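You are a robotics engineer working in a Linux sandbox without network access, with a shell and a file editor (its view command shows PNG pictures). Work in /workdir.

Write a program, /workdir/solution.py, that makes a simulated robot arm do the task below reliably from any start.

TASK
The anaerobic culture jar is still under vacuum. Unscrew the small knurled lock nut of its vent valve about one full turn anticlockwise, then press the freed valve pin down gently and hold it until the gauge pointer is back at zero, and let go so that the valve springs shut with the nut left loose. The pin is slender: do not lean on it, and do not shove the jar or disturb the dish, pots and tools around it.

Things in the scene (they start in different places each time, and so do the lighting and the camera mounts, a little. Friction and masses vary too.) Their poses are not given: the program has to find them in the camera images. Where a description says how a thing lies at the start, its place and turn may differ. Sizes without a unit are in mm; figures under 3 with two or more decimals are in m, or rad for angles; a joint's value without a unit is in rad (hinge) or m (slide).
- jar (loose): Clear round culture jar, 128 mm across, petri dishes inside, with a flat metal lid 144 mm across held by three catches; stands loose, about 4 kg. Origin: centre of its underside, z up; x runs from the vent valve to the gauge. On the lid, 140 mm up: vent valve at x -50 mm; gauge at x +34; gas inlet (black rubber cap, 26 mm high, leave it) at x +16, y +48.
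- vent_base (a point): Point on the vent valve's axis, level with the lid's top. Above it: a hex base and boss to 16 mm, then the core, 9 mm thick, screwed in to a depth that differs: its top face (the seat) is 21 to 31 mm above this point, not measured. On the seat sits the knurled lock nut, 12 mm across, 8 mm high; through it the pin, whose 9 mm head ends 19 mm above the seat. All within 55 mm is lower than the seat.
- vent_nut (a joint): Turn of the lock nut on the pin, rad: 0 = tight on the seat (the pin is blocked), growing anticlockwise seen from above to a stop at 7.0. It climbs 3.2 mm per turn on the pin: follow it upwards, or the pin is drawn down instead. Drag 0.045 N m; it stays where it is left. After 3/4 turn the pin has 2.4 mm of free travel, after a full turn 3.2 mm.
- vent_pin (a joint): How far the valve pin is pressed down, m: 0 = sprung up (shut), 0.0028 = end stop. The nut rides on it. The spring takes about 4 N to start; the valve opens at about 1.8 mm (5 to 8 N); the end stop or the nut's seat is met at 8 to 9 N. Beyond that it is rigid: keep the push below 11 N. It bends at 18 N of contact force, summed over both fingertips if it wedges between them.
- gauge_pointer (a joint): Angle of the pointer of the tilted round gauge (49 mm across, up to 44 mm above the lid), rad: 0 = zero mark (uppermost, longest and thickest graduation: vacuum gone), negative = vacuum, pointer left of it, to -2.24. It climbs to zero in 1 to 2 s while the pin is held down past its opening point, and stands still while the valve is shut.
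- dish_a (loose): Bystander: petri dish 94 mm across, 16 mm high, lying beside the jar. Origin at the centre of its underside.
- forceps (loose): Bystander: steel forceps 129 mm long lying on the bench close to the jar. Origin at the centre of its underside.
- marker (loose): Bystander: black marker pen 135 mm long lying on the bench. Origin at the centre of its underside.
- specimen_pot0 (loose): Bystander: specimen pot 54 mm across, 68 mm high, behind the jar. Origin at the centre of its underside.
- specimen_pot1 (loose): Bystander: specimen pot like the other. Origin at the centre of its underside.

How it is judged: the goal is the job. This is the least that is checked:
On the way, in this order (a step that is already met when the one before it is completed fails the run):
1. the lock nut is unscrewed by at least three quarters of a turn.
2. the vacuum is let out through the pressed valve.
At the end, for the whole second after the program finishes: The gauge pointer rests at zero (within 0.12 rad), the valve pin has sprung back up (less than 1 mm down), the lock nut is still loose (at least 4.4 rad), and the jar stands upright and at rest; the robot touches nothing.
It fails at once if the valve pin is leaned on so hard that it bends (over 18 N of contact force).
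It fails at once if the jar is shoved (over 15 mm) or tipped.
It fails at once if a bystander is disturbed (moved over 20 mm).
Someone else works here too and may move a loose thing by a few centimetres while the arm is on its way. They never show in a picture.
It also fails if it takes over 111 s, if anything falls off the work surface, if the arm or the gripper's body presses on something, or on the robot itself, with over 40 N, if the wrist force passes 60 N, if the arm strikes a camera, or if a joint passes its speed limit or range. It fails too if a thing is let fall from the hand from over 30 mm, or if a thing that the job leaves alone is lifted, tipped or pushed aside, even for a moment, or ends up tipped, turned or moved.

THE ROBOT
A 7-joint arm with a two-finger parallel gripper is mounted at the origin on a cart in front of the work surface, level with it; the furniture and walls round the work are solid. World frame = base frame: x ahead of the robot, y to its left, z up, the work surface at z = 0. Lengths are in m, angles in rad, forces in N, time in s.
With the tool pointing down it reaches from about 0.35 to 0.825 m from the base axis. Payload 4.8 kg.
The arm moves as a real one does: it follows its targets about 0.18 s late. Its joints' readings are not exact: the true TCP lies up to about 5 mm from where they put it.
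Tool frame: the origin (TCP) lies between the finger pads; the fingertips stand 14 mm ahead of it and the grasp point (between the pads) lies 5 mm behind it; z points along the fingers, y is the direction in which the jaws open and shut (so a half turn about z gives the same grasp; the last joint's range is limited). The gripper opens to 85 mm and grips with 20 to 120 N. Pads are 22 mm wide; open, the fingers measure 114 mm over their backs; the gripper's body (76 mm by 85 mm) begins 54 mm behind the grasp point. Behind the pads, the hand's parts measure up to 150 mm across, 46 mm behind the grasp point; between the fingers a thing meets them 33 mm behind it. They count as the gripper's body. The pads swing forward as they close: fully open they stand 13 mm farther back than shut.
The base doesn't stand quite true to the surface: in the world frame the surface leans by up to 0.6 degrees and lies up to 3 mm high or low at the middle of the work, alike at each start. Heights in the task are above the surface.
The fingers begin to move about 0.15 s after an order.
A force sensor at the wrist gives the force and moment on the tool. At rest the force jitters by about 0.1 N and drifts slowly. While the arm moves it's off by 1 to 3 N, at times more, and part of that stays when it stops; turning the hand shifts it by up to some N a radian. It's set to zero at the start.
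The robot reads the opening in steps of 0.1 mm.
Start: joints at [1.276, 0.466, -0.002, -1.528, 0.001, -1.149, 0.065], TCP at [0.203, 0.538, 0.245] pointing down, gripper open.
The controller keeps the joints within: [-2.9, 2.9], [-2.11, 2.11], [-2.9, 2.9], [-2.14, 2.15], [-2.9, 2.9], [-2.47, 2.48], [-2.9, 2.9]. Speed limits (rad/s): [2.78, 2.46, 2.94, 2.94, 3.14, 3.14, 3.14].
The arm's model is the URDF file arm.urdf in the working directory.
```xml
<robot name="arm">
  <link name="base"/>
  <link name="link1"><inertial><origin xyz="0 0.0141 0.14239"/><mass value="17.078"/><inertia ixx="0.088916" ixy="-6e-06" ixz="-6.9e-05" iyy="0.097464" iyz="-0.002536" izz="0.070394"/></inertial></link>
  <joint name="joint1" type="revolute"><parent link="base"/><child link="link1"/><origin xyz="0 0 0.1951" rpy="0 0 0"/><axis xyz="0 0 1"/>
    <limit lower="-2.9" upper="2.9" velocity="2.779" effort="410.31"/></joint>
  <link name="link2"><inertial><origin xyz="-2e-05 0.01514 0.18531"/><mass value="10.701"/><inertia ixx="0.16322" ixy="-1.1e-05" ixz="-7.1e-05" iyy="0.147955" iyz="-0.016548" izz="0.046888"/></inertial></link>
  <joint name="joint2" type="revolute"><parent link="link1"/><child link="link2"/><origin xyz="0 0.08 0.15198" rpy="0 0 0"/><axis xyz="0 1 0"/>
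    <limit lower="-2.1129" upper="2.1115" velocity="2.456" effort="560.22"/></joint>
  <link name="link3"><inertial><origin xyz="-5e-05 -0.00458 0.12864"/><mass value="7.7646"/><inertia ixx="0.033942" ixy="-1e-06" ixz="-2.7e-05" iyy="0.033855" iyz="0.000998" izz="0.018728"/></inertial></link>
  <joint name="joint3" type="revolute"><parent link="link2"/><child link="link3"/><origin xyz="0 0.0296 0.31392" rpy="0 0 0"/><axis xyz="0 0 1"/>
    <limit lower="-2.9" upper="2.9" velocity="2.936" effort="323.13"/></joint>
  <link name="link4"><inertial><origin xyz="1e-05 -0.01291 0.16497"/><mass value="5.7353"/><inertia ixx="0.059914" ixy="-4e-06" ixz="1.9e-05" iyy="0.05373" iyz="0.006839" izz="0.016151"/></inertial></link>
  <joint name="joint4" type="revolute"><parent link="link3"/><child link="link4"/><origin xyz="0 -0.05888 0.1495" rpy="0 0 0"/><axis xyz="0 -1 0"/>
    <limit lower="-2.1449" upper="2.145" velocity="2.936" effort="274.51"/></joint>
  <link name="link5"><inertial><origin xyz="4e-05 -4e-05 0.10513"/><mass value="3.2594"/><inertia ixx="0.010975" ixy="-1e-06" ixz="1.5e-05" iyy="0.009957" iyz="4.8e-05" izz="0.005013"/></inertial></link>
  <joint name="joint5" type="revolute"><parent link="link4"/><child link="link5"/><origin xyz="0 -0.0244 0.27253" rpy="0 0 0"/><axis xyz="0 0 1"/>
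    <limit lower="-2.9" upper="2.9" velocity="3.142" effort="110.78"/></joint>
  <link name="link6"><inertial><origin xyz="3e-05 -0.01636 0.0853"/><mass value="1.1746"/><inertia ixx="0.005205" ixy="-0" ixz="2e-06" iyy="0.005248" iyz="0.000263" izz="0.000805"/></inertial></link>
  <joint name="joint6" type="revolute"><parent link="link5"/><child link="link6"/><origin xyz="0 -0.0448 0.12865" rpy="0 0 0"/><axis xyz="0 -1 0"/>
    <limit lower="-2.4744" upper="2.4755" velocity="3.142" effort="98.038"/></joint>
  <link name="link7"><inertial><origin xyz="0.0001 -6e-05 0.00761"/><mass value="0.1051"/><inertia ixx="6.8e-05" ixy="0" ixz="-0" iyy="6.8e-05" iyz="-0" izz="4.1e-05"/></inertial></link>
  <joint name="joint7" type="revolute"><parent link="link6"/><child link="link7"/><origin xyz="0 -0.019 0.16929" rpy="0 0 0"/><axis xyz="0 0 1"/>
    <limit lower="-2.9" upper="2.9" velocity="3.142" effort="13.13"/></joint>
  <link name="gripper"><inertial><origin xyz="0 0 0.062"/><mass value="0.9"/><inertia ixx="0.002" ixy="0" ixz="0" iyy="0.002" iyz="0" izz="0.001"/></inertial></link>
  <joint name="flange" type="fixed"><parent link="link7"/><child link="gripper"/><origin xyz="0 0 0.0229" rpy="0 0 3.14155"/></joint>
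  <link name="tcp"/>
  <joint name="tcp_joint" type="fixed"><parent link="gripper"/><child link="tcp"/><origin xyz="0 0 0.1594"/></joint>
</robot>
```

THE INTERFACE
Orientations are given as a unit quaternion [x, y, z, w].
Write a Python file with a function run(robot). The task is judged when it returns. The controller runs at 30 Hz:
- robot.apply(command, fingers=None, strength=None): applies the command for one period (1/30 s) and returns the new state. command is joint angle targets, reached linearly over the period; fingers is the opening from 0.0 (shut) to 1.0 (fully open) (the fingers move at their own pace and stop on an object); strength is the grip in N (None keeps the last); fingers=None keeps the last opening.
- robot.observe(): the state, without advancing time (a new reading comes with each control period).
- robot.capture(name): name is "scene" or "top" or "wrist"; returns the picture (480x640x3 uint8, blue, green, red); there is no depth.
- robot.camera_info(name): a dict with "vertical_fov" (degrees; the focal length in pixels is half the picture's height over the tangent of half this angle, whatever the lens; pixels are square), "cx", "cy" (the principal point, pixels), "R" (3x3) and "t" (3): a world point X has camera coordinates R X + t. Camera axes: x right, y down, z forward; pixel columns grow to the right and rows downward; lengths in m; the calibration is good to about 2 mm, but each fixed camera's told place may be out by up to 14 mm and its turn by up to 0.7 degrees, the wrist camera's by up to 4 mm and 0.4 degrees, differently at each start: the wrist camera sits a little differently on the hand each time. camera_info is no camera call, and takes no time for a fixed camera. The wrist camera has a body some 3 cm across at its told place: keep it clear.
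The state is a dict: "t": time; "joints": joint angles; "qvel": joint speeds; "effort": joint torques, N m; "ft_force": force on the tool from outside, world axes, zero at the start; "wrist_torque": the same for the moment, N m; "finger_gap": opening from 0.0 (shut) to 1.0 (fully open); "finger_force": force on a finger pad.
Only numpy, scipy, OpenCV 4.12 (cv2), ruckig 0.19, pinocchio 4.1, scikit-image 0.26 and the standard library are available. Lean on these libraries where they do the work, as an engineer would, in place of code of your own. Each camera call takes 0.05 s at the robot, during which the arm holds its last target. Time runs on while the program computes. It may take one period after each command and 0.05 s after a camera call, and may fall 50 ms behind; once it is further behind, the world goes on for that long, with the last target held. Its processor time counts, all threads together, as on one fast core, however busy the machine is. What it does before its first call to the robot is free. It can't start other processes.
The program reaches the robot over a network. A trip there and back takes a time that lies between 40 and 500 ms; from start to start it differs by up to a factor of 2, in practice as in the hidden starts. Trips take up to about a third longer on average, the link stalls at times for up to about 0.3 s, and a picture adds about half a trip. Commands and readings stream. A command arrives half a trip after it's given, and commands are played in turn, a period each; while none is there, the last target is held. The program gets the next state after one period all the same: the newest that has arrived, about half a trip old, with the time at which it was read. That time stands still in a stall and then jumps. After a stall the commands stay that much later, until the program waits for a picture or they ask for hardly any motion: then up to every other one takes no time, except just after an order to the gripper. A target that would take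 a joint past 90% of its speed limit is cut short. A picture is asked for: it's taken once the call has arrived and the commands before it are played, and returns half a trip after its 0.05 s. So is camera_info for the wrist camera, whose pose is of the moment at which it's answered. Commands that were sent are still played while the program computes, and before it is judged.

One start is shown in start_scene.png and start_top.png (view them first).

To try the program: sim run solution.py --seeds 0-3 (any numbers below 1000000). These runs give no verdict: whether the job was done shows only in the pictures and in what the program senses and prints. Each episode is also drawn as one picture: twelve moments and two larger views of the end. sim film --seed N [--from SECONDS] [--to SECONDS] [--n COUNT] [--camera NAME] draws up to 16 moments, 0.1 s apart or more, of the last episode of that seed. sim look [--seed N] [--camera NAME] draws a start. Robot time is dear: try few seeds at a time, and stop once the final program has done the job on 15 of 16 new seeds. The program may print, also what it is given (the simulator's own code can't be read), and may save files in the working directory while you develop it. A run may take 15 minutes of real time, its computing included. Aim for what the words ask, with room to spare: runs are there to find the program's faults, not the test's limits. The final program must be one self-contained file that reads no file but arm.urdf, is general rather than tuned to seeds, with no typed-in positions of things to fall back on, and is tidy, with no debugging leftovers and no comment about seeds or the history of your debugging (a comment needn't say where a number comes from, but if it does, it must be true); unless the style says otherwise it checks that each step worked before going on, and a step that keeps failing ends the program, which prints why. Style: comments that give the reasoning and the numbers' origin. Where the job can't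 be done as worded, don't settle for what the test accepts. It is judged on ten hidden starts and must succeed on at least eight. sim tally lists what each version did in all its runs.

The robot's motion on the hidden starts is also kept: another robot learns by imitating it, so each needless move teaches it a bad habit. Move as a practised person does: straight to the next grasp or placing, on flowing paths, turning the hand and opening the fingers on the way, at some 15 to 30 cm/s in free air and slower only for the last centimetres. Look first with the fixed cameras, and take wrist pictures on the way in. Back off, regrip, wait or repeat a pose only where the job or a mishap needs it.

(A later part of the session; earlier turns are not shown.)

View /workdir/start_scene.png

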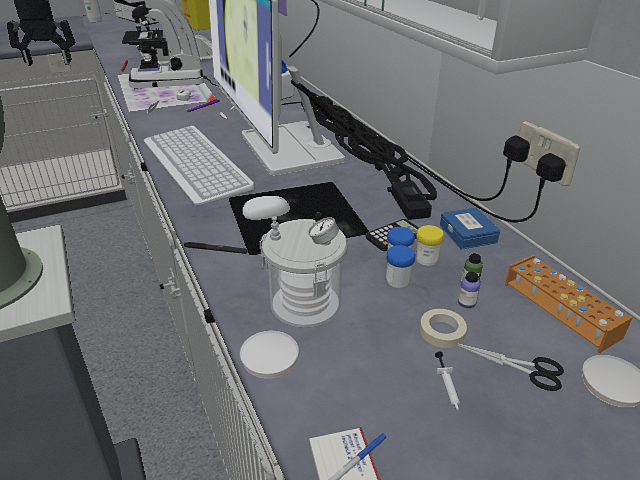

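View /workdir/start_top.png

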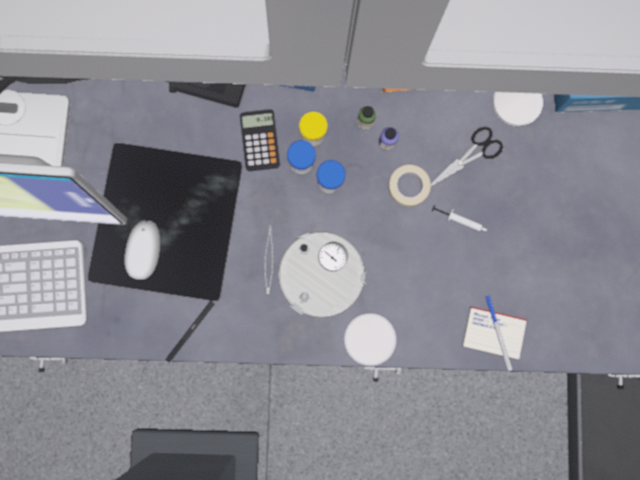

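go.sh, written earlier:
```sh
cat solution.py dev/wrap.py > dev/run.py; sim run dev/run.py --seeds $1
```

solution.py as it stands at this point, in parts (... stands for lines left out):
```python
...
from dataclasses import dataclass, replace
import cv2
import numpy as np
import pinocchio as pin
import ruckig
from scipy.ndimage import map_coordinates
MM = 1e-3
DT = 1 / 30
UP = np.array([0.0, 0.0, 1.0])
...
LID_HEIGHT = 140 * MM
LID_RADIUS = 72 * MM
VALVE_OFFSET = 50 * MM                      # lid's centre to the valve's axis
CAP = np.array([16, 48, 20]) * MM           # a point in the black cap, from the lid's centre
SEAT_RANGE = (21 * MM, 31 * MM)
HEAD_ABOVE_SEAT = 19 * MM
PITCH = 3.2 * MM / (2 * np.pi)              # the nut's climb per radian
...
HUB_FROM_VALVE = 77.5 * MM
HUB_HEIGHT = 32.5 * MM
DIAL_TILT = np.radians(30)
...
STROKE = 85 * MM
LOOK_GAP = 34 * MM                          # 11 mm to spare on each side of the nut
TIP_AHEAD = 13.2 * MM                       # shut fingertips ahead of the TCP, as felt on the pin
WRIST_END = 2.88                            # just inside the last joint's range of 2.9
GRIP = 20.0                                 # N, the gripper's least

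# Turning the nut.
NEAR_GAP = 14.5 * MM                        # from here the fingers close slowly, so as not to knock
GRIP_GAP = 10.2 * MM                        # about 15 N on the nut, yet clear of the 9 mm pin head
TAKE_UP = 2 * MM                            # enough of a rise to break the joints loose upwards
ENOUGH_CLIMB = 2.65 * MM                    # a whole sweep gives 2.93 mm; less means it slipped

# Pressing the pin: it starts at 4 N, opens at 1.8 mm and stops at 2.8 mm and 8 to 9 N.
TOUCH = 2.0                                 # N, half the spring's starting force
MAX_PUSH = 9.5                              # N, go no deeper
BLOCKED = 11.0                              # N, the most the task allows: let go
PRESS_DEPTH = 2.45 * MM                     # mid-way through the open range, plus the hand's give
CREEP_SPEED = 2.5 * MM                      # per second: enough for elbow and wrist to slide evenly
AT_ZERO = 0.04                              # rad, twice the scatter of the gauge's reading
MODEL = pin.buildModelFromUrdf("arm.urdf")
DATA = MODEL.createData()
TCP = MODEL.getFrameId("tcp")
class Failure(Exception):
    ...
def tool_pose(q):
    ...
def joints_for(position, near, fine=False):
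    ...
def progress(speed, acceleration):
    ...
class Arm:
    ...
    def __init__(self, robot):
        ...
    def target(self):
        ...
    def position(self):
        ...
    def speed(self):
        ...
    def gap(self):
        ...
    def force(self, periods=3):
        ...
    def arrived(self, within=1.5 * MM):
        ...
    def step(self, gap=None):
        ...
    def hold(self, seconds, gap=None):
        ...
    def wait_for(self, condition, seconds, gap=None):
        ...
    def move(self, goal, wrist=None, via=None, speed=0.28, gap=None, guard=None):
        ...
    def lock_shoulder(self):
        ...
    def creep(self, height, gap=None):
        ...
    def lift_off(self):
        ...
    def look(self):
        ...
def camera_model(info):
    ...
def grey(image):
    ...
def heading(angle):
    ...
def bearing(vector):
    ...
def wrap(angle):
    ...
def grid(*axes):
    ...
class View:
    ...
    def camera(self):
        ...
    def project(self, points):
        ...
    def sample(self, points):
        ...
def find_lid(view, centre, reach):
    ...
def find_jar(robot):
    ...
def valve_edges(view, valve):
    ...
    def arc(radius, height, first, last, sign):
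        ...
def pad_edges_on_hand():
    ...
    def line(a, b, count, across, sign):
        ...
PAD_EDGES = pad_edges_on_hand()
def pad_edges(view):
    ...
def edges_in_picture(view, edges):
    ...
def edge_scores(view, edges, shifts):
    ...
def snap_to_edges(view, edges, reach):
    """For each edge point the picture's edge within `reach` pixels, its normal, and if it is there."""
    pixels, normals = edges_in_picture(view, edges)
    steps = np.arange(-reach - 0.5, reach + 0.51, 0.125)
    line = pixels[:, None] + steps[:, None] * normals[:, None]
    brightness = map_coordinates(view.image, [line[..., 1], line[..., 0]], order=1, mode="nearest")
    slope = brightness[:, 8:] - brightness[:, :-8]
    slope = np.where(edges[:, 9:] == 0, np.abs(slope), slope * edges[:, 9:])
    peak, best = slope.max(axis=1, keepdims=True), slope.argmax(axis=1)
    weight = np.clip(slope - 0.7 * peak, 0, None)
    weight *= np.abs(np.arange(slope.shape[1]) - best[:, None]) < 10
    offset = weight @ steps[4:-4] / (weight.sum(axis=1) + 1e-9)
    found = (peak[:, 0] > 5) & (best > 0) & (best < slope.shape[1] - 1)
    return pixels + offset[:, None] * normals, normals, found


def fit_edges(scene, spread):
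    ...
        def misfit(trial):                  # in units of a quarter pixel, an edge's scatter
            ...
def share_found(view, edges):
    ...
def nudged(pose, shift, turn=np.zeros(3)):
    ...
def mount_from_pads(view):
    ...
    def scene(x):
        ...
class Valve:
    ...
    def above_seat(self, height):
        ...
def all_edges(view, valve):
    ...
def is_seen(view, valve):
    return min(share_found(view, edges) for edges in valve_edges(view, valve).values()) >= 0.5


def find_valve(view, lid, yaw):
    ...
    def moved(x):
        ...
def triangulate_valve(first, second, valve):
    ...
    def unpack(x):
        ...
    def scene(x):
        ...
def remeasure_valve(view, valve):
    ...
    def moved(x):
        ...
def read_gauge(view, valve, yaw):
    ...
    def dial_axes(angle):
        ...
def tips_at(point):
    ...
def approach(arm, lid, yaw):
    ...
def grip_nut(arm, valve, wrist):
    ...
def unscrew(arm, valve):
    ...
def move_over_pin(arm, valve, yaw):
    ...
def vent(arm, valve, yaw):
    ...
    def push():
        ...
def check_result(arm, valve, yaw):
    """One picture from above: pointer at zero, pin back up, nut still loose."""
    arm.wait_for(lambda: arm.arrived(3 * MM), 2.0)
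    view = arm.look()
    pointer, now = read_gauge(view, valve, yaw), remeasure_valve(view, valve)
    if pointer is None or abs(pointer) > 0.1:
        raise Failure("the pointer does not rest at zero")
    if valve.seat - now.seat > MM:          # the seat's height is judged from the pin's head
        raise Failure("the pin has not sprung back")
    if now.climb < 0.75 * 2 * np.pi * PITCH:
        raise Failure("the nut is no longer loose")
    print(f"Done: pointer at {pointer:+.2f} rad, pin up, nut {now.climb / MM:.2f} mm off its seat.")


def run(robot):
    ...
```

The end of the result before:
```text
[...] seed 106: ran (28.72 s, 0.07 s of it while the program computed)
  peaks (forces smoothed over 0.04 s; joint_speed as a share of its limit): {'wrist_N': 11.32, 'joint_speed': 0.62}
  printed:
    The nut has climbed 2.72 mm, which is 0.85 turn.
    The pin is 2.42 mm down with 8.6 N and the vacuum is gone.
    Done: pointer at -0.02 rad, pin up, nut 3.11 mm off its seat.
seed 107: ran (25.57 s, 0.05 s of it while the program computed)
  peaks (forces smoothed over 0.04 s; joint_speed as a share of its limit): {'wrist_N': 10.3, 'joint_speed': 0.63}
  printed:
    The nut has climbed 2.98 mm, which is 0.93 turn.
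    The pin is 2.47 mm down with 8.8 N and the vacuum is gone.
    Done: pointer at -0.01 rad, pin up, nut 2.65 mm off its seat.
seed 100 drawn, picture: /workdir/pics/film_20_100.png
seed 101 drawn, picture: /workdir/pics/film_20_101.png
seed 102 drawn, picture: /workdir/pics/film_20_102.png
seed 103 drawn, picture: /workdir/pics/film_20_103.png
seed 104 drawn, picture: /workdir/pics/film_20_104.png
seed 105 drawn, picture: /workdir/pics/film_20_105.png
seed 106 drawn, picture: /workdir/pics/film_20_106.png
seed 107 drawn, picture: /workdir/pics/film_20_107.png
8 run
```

```bash
cd /workdir; sim run solution.py --seeds 108-115; python3 - <<'E'
import cv2,glob,numpy as np,re
F={int(re.findall(r'_(\d+)\.png',f)[0]):f for f in sorted(glob.glob('pics/film_*_1[01][0-9].png'))}
A=[];B=[]
for s in sorted(F):
    im=cv2.imread(F[s]); A.append(cv2.resize(im[675:,:600],(340,255),interpolation=cv2.INTER_AREA))
    a=im[70:210,70:240]; b=im[450+70:450+210,970:1140]; d=cv2.addWeighted(a,.5,b,.5,0); d=cv2.resize(d,None,fx=2,fy=2,interpolation=cv2.INTER_CUBIC); cv2.putText(d,str(s),(5,20),0,.6,(0,255,255)); B.append(d)
for n,I in(('m',A),('m2',B)): cv2.imwrite(f'dev/{n}.png',np.vstack([np.hstack(I[i*4:i*4+4]) for i in range(4)]))
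E
```

View /workdir/dev/m.png

View /workdir/dev/m2.png

```text
seed 108: ran (26.37 s)
  peaks (forces smoothed over 0.04 s; joint_speed as a share of its limit): {'wrist_N': 8.59, 'joint_speed': 0.63}
  printed:
    The nut has climbed 2.96 mm, which is 0.93 turn.
    The pin is 2.36 mm down with 8.3 N and the vacuum is gone.
    Done: pointer at -0.01 rad, pin up, nut 2.82 mm off its seat.
seed 109: ran (27.2 s, 0.05 s of it while the program computed)
  peaks (forces smoothed over 0.04 s; joint_speed as a share of its limit): {'wrist_N': 11.46, 'joint_speed': 0.63}
  printed:
    The nut has climbed 2.95 mm, which is 0.92 turn.
    The pin is 2.39 mm down with 8.5 N and the vacuum is gone.
    Done: pointer at +0.00 rad, pin up, nut 2.91 mm off its seat.
seed 110: ran (25.07 s, 0.06 s of it while the program computed)
  peaks (forces smoothed over 0.04 s; joint_speed as a share of its limit): {'wrist_N': 8.56, 'joint_speed': 0.63}
  printed:
    The nut has climbed 2.76 mm, which is 0.86 turn.
    The pin is 2.34 mm down with 8.7 N and the vacuum is gone.
    Stopped: the nut is no longer loose
seed 111: ran (27.3 s, 0.05 s of it while the program computed)
  peaks (forces smoothed over 0.04 s; joint_speed as a share of its limit): {'wrist_N': 11.01, 'joint_speed': 0.61}
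  printed:
    The nut has climbed 3.04 mm, which is 0.95 turn.
    The pin is 2.47 mm down with 8.6 N and the vacuum is gone.
    Done: pointer at -0.01 rad, pin up, nut 3.09 mm off its seat.
seed 112: ran (27.53 s, 0.06 s of it while the program computed)
  peaks (forces smoothed over 0.04 s; joint_speed as a share of its limit): {'wrist_N': 10.19, 'joint_speed': 0.63}
  printed:
    The nut has climbed 2.86 mm, which is 0.89 turn.
    The pin is 2.50 mm down with 8.0 N and the vacuum is gone.
    Done: pointer at +0.00 rad, pin up, nut 2.75 mm off its seat.
seed 113: ran (25.31 s, 0.07 s of it while the program computed)
  peaks (forces smoothed over 0.04 s; joint_speed as a share of its limit): {'wrist_N': 8.59, 'joint_speed': 0.62}
  printed:
    The nut has climbed 2.78 mm, which is 0.87 turn.
    The pin is 2.39 mm down with 8.3 N and the vacuum is gone.
    Done: pointer at -0.00 rad, pin up, nut 2.69 mm off its seat.
seed 114: ran (25.72 s)
  peaks (forces smoothed over 0.04 s; joint_speed as a share of its limit): {'wrist_N': 12.69, 'joint_speed': 0.63}
  printed:
    The nut has climbed 2.91 mm, which is 0.91 turn.
    The pin is 2.42 mm down with 8.7 N and the vacuum is gone.
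    Done: pointer at +0.00 rad, pin up, nut 2.68 mm off its seat.
seed 115: ran (26.09 s)
  peaks (forces smoothed over 0.04 s; joint_speed as a share of its limit): {'wrist_N': 12.44, 'joint_speed': 0.63}
  printed:
    The nut has climbed 2.82 mm, which is 0.88 turn.
    The pin is 2.37 mm down with 8.4 N and the vacuum is gone.
    Done: pointer at -0.01 rad, pin up, nut 2.67 mm off its seat.
seed 108 drawn, picture: /workdir/pics/film_28_108.png
seed 109 drawn, picture: /workdir/pics/film_28_109.png
seed 110 drawn, picture: /workdir/pics/film_28_110.png
seed 111 drawn, picture: /workdir/pics/film_28_111.png
seed 112 drawn, picture: /workdir/pics/film_28_112.png
seed 113 drawn, picture: /workdir/pics/film_28_113.png
seed 114 drawn, picture: /workdir/pics/film_28_114.png
seed 115 drawn, picture: /workdir/pics/film_28_115.png
8 run
```

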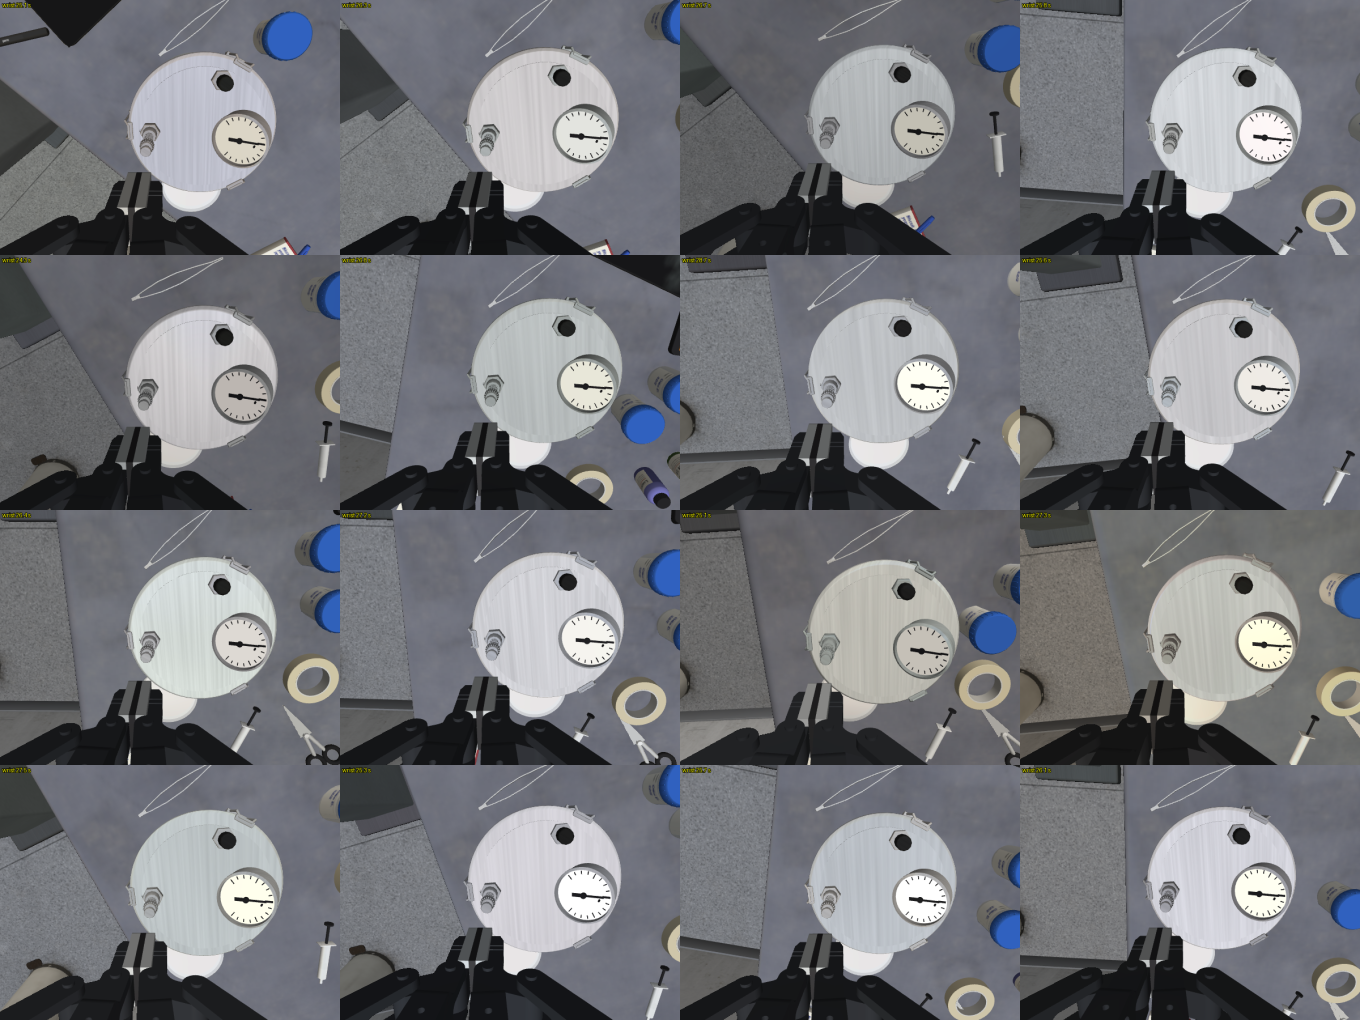

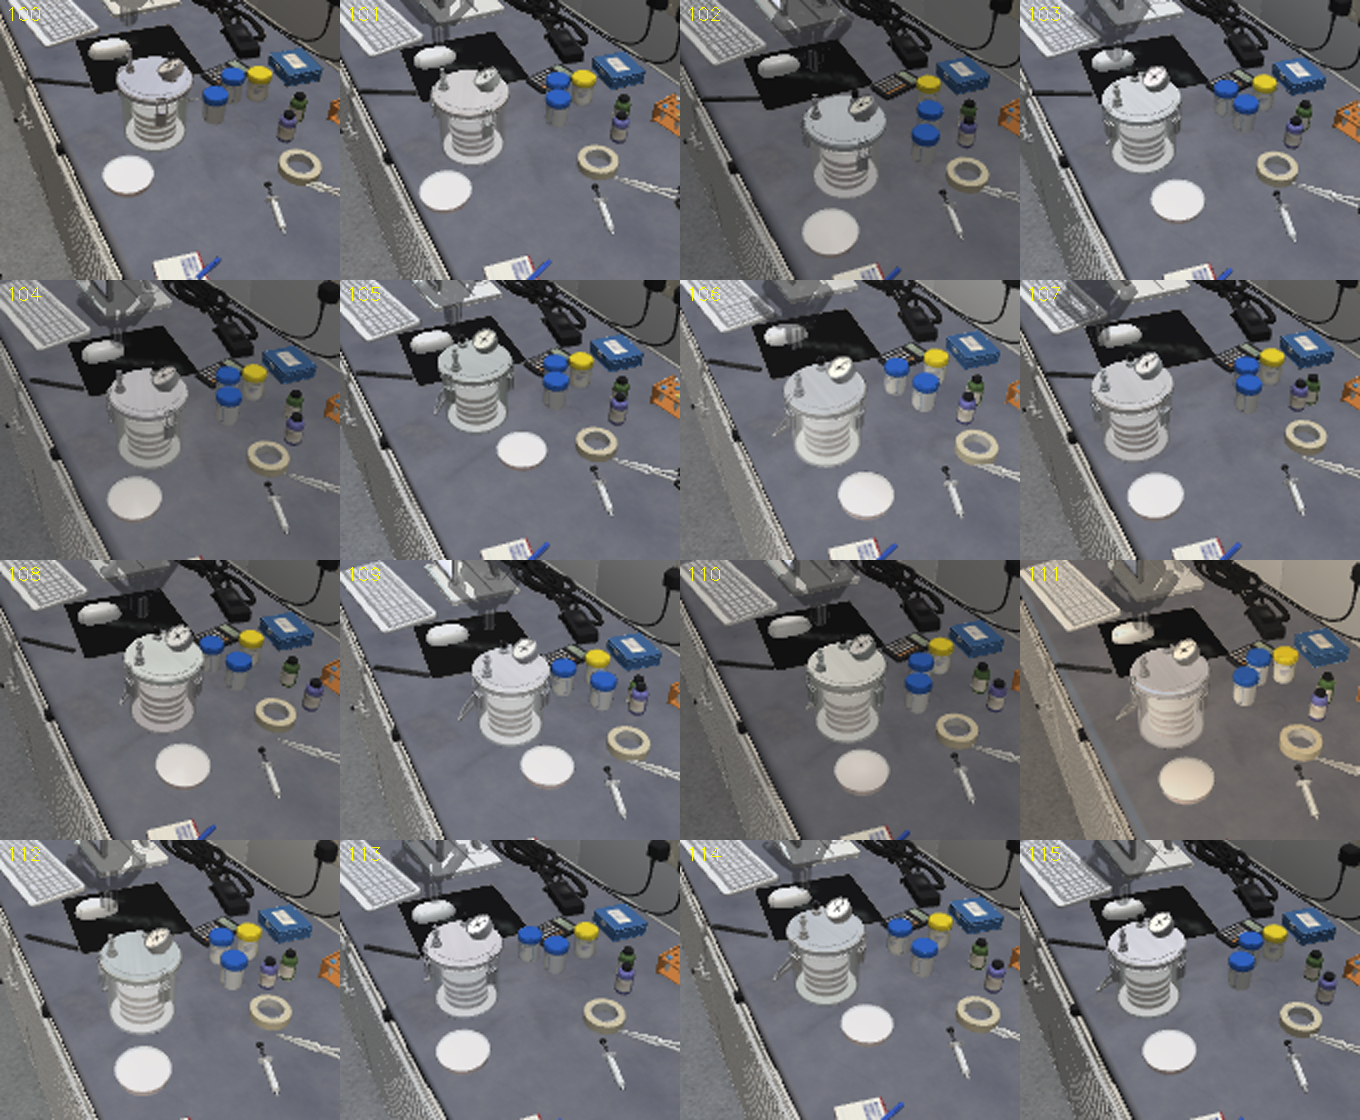

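```bash
cd /workdir; sh dev/go.sh 110; python3 - <<'E'
import pickle,glob,cv2,numpy as np
log,pics,info=pickle.load(open(sorted(glob.glob('dev/log/*.pkl'))[-1],'rb'))
print([(round(p[2]['t'],1)) for p in pics])
T=[np.array([l[2]['wrist_torque'][2] for l in log if l[3] in('creep','unscrew') and abs(l[2]['qvel'][6])>1])]; print(T[0].mean())
cv2.imwrite('dev/m.png',np.hstack([cv2.resize(p[1][215:415,215:315],None,fx=3,fy=3,interpolation=cv2.INTER_CUBIC) for p in pics[-5:]]))
E
```

View /workdir/dev/m.png

```text
seed 110: ran (29.97 s, 0.1 s of it while the program computed)
  peaks (forces smoothed over 0.04 s; joint_speed as a share of its limit): {'wrist_N': 8.55, 'joint_speed': 0.63}
  printed:
       find_jar (array([ 0.533, -0.356]), -0.01)
       find_valve (array([ 0.561, -0.352]), 'r', 51.0, 'yaw', 0.03, [1.0, 1.0, 1.0])
       triangulate_valve (array([ 0.26 ,  1.002, -1.601]), 25.3, [1.0, 0.83, 0.92])
       remeasure_valve (array([0.026, 0.142, 0.018]), 0.04, [0.83, 0.67, 0.88])
    The nut has climbed 2.64 mm, which is 0.83 turn.
       remeasure_valve (array([ 0.027, -0.024,  0.031]), 0.16, [0.92, 0.75, 0.92])
    The nut has climbed 3.05 mm, which is 0.95 turn.
       read_gauge 0.006
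    The pin is 2.37 mm down with 8.5 N and the vacuum is gone.
       read_gauge -0.008
       remeasure_valve (array([0.504, 0.184, 0.08 ]), 0.39, [0.88, 1.0, 0.96])
    Stopped: the nut is no longer loose
       touch err -0.01 maxFz 8.6 pics 7 trip 0.17
    dev/log/1799215913151.pkl
seed 110 drawn, picture: /workdir/pics/film_29_110.png
1 run
[0.3, 5.6, 8.0, 15.5, 20.0, 26.5, 28.5]
-0.07552611475766759
```

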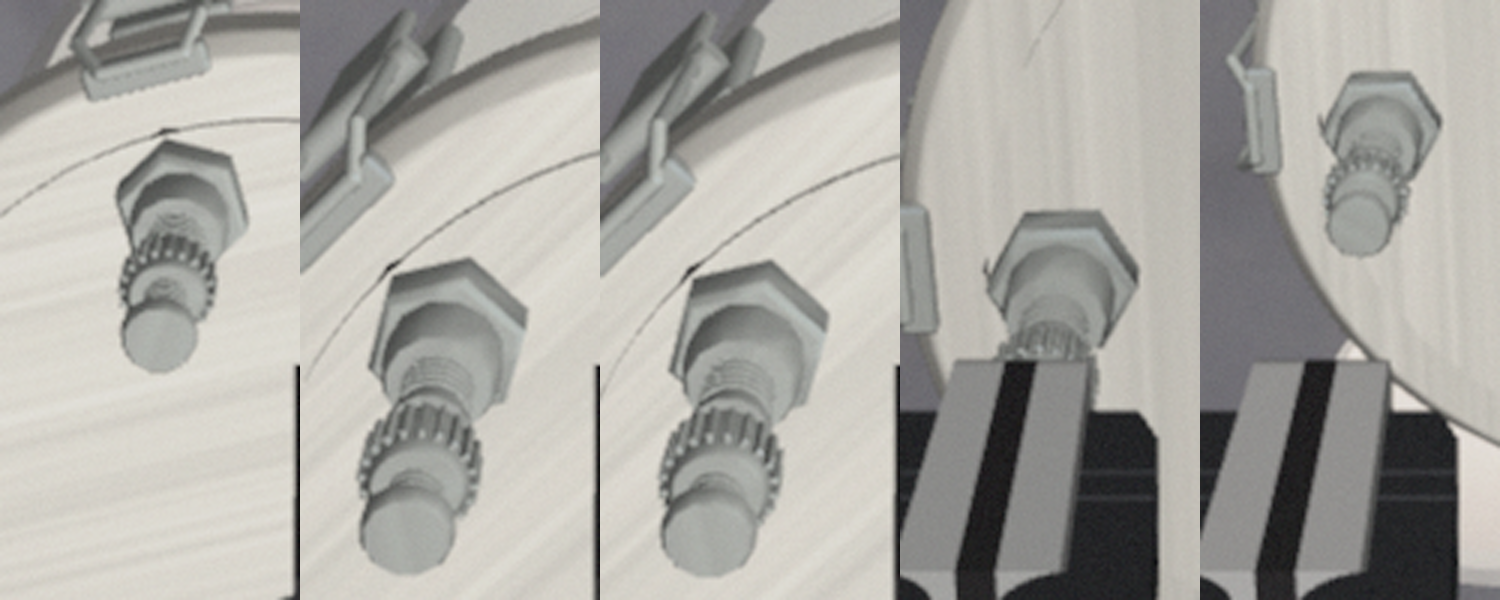

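```bash
cd /workdir; python3 - <<'E'
s=open('solution.py').read()
def rep(a,b):
    global s
    assert a in s,a; s=s.replace(a,b)
rep("    return min(share_found(view, edges) for edges in valve_edges(view, valve).values()) >= 0.5","    \"\"\"Whether most of the valve's edges are there; flat light can wash out a few.\"\"\"\n    return share_found(view, all_edges(view, valve)) >= 0.65")
rep("peak[:, 0] > 5","peak[:, 0] > 3")
rep("ENOUGH_CLIMB = 2.65 * MM                    # a whole sweep gives 2.93 mm; less means it slipped","ENOUGH_CLIMB = 2.45 * MM                    # a sweep gives 2.93 mm, seen to within 0.3; less is a slip")
rep('''    if now.climb < 0.75 * 2 * np.pi * PITCH:
        raise Failure("the nut is no longer loose")
''','')
rep('''    """One picture from above: pointer at zero, pin back up, nut still loose."""''','''    """One picture from above: pointer at zero, pin back up.

    The nut is too small to judge from here, but the pin has just shown it to be loose.
    """''')
rep('''rad, pin up, nut {now.climb / MM:.2f} mm off its seat.")''','''rad and the pin is back up.")''')
open('solution.py','w').write(s)
E
cat > dev/t7.py <<'E'
import sys; sys.path.insert(0,'.')
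from solution import *
import solution,glob,pickle
np.set_printoptions(precision=2,suppress=True)
S=[]; solution.is_seen=lambda v,x:(S.append(share_found(v,all_edges(v,x))),True)[1]
rng=np.random.default_rng(0)
for f in sorted(glob.glob('dev/log/*.pkl'))[2:]:
    log,pics,info=pickle.load(open(f,'rb')); K,T=camera_model(info['wrist']); H=np.linalg.inv(tool_pose(info['s0']['joints']))@T
    class R:
        def camera_info(s,n): return info['top']
        def capture(s,n): return pics[0][1]
    lid,yaw=find_jar(R()); W=[(p[2]['joints'][6],View(grey(p[1]),K,tool_pose(p[2]['joints']),H)) for p in pics[1:]]
    A=[w for q,w in W if abs(q-1.31)<.05][-1]; B=[w for q,w in W if q>2.8][-1]; C=[w for q,w in W if q<-2.87][0]
    for k in (1,.5):
        a,b,c=[replace(w,image=(w.image-100)*k+100+cv2.GaussianBlur(rng.normal(0,3*(1-k),w.image.shape).astype('f4'),(0,0),.6)) for w in (A,B,C)]
        a.mount=b.mount=mount_from_pads(a); S.clear(); v1=find_valve(a,find_lid(a,lid,.09),yaw); v,c.mount=triangulate_valve(a,b,v1); r=remeasure_valve(c,v); print(k,np.array(S),v.above_seat(.019)*1e3,round(r.climb*1e3,2),end=' ')
        if k==1:
            bad=[]
            for i in range(14):
                S.clear(); d=rng.uniform(.015,.045)*heading(rng.uniform(0,6.3)); triangulate_valve(a,replace(b,hand=nudged(b.hand,d)),v1); bad.append(min(S))
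            print('moved',np.sort(bad)[-3:],end=' | ')
    print()
E
python3 dev/t7.py
```

```text
1 [1. 1. 1. 1.] [ 502.08 -340.72  182.04] 2.87 moved [0.28 0.28 0.32] | 0.5 [1. 1. 1. 1.] [ 502.06 -340.7   182.11] 2.91 
1 [1. 1. 1. 1.] [ 509.36 -245.45  187.93] 2.95 moved [0.35 0.35 0.42] | 0.5 [1.   1.   1.   0.98] [ 509.33 -245.42  188.03] 2.93 
1 [1. 1. 1. 1.] [ 514.77 -346.53  183.83] 2.95 moved [0.22 0.23 0.25] | 0.5 [1.   1.   1.   0.98] [ 514.89 -346.56  183.54] 2.87 
1 [1. 1. 1. 1.] [ 483.23 -321.52  187.96] 2.88 moved [0.2  0.22 0.33] | 0.5 [1. 1. 1. 1.] [ 483.28 -321.57  187.84] 2.87 
1 [1. 1. 1. 1.] [ 520.85 -261.38  182.66] 2.93 moved [0.3 0.3 0.3] | 0.5 [1. 1. 1. 1.] [ 520.86 -261.39  182.64] 2.88 
1 [1.   1.   1.   0.98] [ 497.14 -342.93  181.93] 2.77 moved [0.25 0.28 0.35] | 0.5 [1.   1.   1.   0.98] [ 497.16 -342.95  181.87] 2.77 
1 [1. 1. 1. 1.] [ 480.97 -453.43  181.01] 2.77 moved [0.3  0.32 0.4 ] | 0.5 [1. 1. 1. 1.] [ 480.99 -453.44  180.96] 2.78 
1 [1.   1.   0.93 0.88] [ 510.11 -352.55  182.69] 2.63 moved [0.25 0.28 0.33] | 0.5 [1.   1.   0.92 0.82] [ 510.09 -352.54  182.75] 2.75
```

```bash
cd /workdir; sim run solution.py --seeds 200-215 | grep -v drawn | sed 's/peaks (.*): //'; python3 - <<'E'
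import cv2,glob,numpy as np,re
F={int(re.findall(r'_(\d+)\.png',f)[0]):f for f in sorted(glob.glob('pics/film_*_2[01][0-9].png'))}
A=[];B=[]
for s in sorted(F):
    im=cv2.imread(F[s]); A.append(cv2.resize(im[725:1010,190:570],(340,255),interpolation=cv2.INTER_AREA))
    a=im[70:210,70:240]; b=im[450+70:450+210,970:1140]; d=cv2.addWeighted(a,.5,b,.5,0); d=cv2.resize(d,None,fx=2,fy=2,interpolation=cv2.INTER_CUBIC); cv2.putText(d,str(s),(5,20),0,.6,(0,255,255)); B.append(d)
for n,I in(('m',A),('m2',B)): cv2.imwrite(f'dev/{n}.png',np.vstack([np.hstack(I[i*4:i*4+4]) for i in range(4)]))
E
sim tally
```

View /workdir/dev/m.png

View /workdir/dev/m2.png

```text
seed 200: ran (26.6 s)
  {'wrist_N': 10.36, 'joint_speed': 0.63}
  printed:
    The nut has climbed 2.98 mm, which is 0.93 turn.
    The pin is 2.36 mm down with 8.4 N and the vacuum is gone.
    Done: pointer at -0.00 rad and the pin is back up.
seed 201: ran (27.72 s, 0.05 s of it while the program computed)
  {'wrist_N': 11.79, 'joint_speed': 0.6}
  printed:
    The nut has climbed 2.95 mm, which is 0.92 turn.
    The pin is 2.35 mm down with 8.1 N and the vacuum is gone.
    Done: pointer at -0.02 rad and the pin is back up.
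seed 202: ran (26.15 s, 0.05 s of it while the program computed)
  {'wrist_N': 11.77, 'joint_speed': 0.63}
  printed:
    The nut has climbed 2.85 mm, which is 0.89 turn.
    The pin is 2.42 mm down with 8.8 N and the vacuum is gone.
    Done: pointer at -0.01 rad and the pin is back up.
seed 203: ran (28.24 s, 0.05 s of it while the program computed)
  {'wrist_N': 10.51, 'joint_speed': 0.63}
  printed:
    The nut has climbed 3.05 mm, which is 0.95 turn.
    The pin is 2.37 mm down with 8.4 N and the vacuum is gone.
    Done: pointer at +0.00 rad and the pin is back up.
seed 204: ran (25.4 s)
  {'wrist_N': 9.85, 'joint_speed': 0.62}
  printed:
    The nut has climbed 2.98 mm, which is 0.93 turn.
    The pin is 2.37 mm down with 8.7 N and the vacuum is gone.
    Done: pointer at +0.02 rad and the pin is back up.
seed 205: ran (25.92 s, 0.05 s of it while the program computed)
  {'wrist_N': 10.13, 'joint_speed': 0.62}
  printed:
    The nut has climbed 2.84 mm, which is 0.89 turn.
    The pin is 2.40 mm down with 8.5 N and the vacuum is gone.
    Done: pointer at -0.00 rad and the pin is back up.
seed 206: ran (25.12 s)
  {'wrist_N': 11.66, 'joint_speed': 0.63}
  printed:
    The nut has climbed 2.95 mm, which is 0.92 turn.
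    The pin is 2.49 mm down with 8.4 N and the vacuum is gone.
    Done: pointer at -0.01 rad and the pin is back up.
seed 207: ran (25.61 s)
  {'wrist_N': 9.71, 'joint_speed': 0.63}
  printed:
    The nut has climbed 2.96 mm, which is 0.93 turn.
    The pin is 2.43 mm down with 8.6 N and the vacuum is gone.
    Done: pointer at -0.01 rad and the pin is back up.
seed 208: ran (27.35 s, 0.12 s of it while the program computed)
  {'wrist_N': 8.61, 'joint_speed': 0.63}
  printed:
    The nut has climbed 2.95 mm, which is 0.92 turn.
    The pin is 2.37 mm down with 8.8 N and the vacuum is gone.
    Done: pointer at -0.01 rad and the pin is back up.
seed 209: ran (26.72 s, 0.07 s of it while the program computed)
  {'wrist_N': 10.31, 'joint_speed': 0.63}
  printed:
    The nut has climbed 2.94 mm, which is 0.92 turn.
    The pin is 2.41 mm down with 8.7 N and the vacuum is gone.
    Done: pointer at -0.02 rad and the pin is back up.
seed 210: ran (27.27 s, 0.07 s of it while the program computed)
  {'wrist_N': 8.58, 'joint_speed': 0.62}
  printed:
    The nut has climbed 2.91 mm, which is 0.91 turn.
    The pin is 2.36 mm down with 8.5 N and the vacuum is gone.
    Done: pointer at -0.01 rad and the pin is back up.
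seed 211: ran (27.4 s)
  {'wrist_N': 10.25, 'joint_speed': 0.63}
  printed:
    The nut has climbed 2.99 mm, which is 0.93 turn.
    The pin is 2.35 mm down with 8.3 N and the vacuum is gone.
    Done: pointer at -0.00 rad and the pin is back up.
seed 212: ran (25.9 s)
  {'wrist_N': 8.63, 'joint_speed': 0.63}
  printed:
    The nut has climbed 3.00 mm, which is 0.94 turn.
    The pin is 2.40 mm down with 8.1 N and the vacuum is gone.
    Done: pointer at -0.01 rad and the pin is back up.
seed 213: ran (25.72 s)
  {'wrist_N': 10.45, 'joint_speed': 0.63}
  printed:
    The nut has climbed 2.95 mm, which is 0.92 turn.
    The pin is 2.39 mm down with 8.6 N and the vacuum is gone.
    Done: pointer at +0.00 rad and the pin is back up.
seed 214: ran (26.69 s)
  {'wrist_N': 12.95, 'joint_speed': 0.6}
  printed:
    The nut has climbed 2.94 mm, which is 0.92 turn.
    The pin is 2.40 mm down with 8.8 N and the vacuum is gone.
    Done: pointer at +0.01 rad and the pin is back up.
seed 215: ran (26.16 s, 0.05 s of it while the program computed)
  {'wrist_N': 12.95, 'joint_speed': 0.63}
  printed:
    The nut has climbed 2.90 mm, which is 0.91 turn.
    The pin is 2.43 mm down with 8.3 N and the vacuum is gone.
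    Done: pointer at -0.00 rad and the pin is back up.
16 run
version 1, dev/probe.py: 1 runs, on seeds 1; peak wrist force 0 N, highest fall 0 mm, largest shift of a thing to be left alone 0 mm
version 2, dev/collect.py: 2 runs, on seeds 1-2; peak wrist force 1 N, highest fall 0 mm, largest shift of a thing to be left alone 0 mm
version 3, dev/run.py: 1 runs, on seeds 3; peak wrist force 10 N, highest fall 0 mm, largest shift of a thing to be left alone 1 mm
version 4, dev/run.py: 1 runs, on seeds 3; peak wrist force 19 N, highest fall 0 mm, largest shift of a thing to be left alone 0 mm
version 5, dev/run.py: 1 runs, on seeds 3; peak wrist force 11 N, highest fall 0 mm, largest shift of a thing to be left alone 0 mm
version 6, dev/run.py: 4 runs, on seeds 4-7; peak wrist force 11 N, highest fall 0 mm, largest shift of a thing to be left alone 0 mm
version 7, dev/fault.py: 2 runs, on seeds 8-9; peak wrist force 12 N, highest fall 0 mm, largest shift of a thing to be left alone 0 mm
version 8, solution.py: 16 runs, on seeds 100-115; peak wrist force 13 N, highest fall 0 mm, largest shift of a thing to be left alone 2 mm
version 9, dev/run.py: 1 runs, on seeds 110; peak wrist force 9 N, highest fall 0 mm, largest shift of a thing to be left alone 0 mm
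version 10, solution.py as it stands: 16 runs, on seeds 200-215; peak wrist force 13 N, highest fall 0 mm, largest shift of a thing to be left alone 1 mm
```

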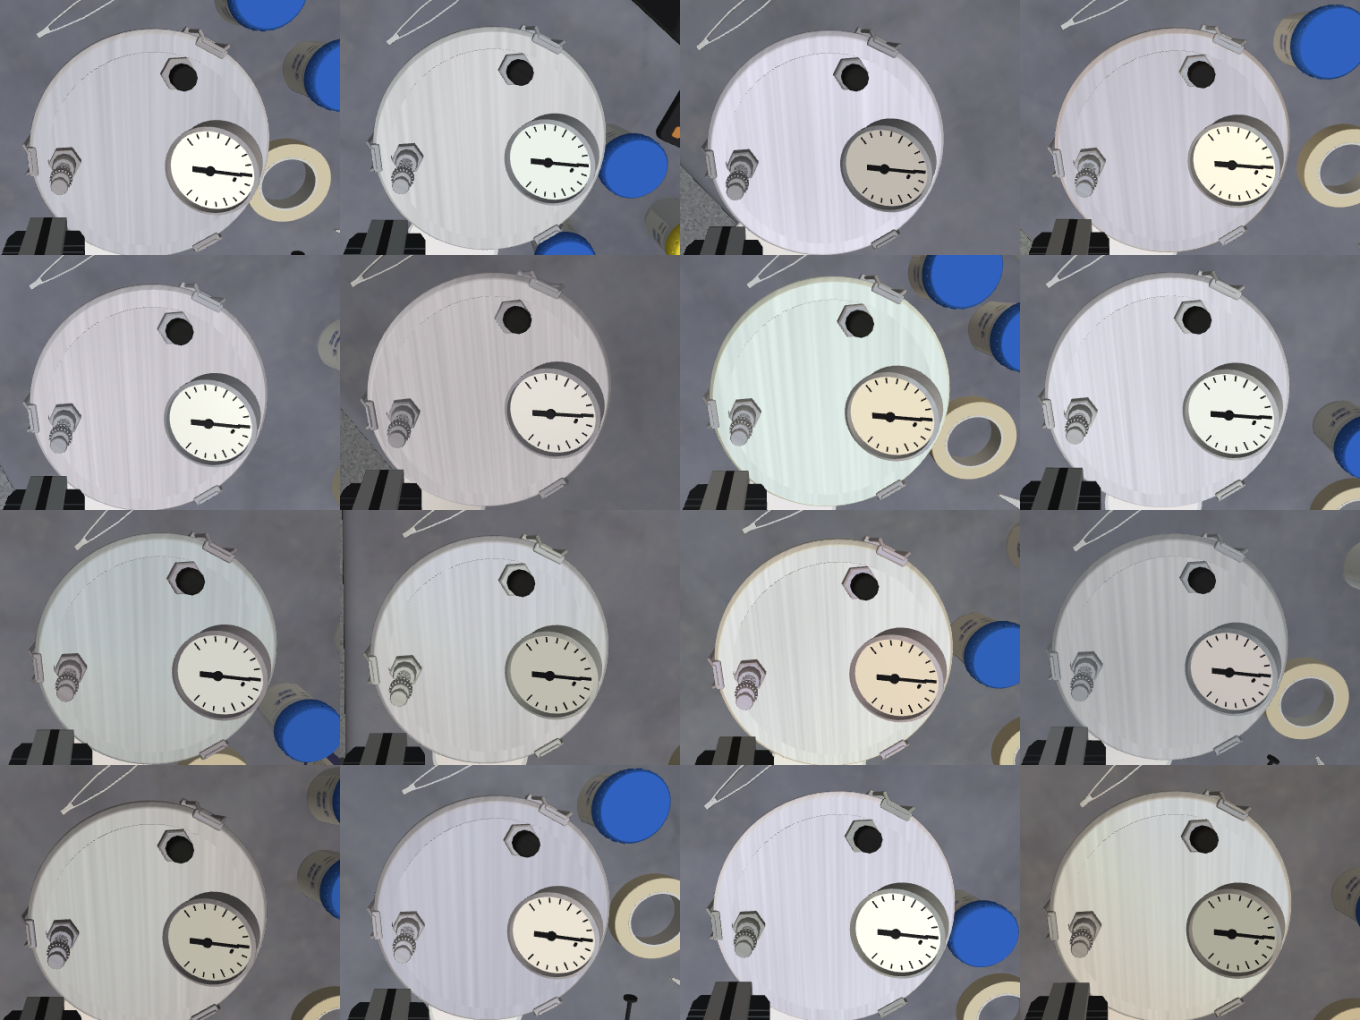

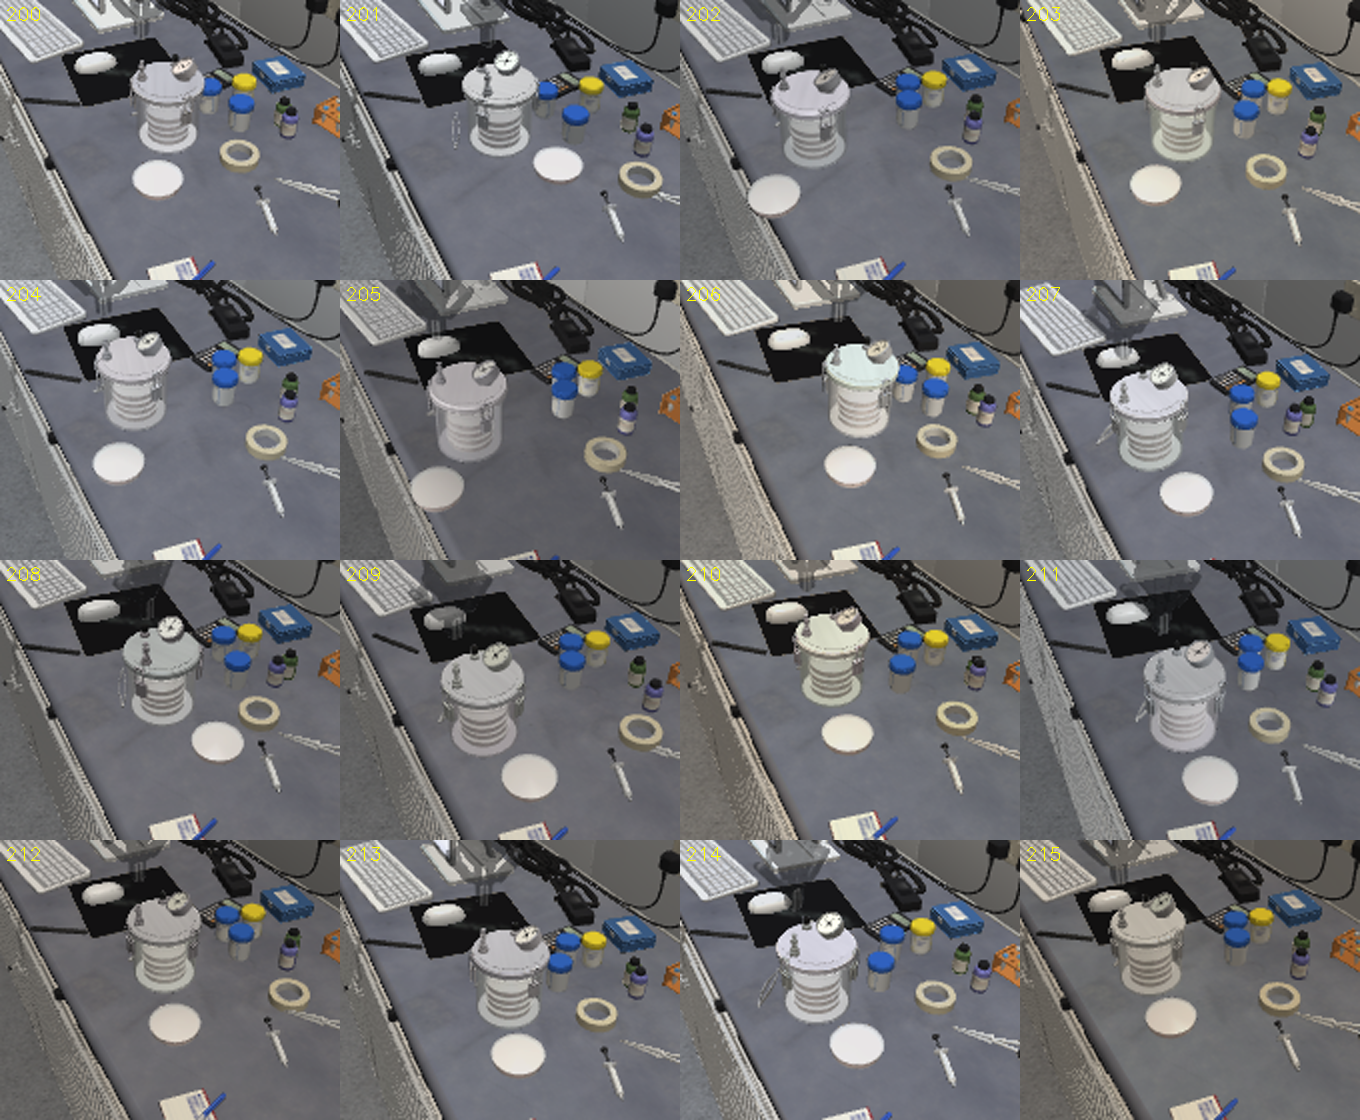

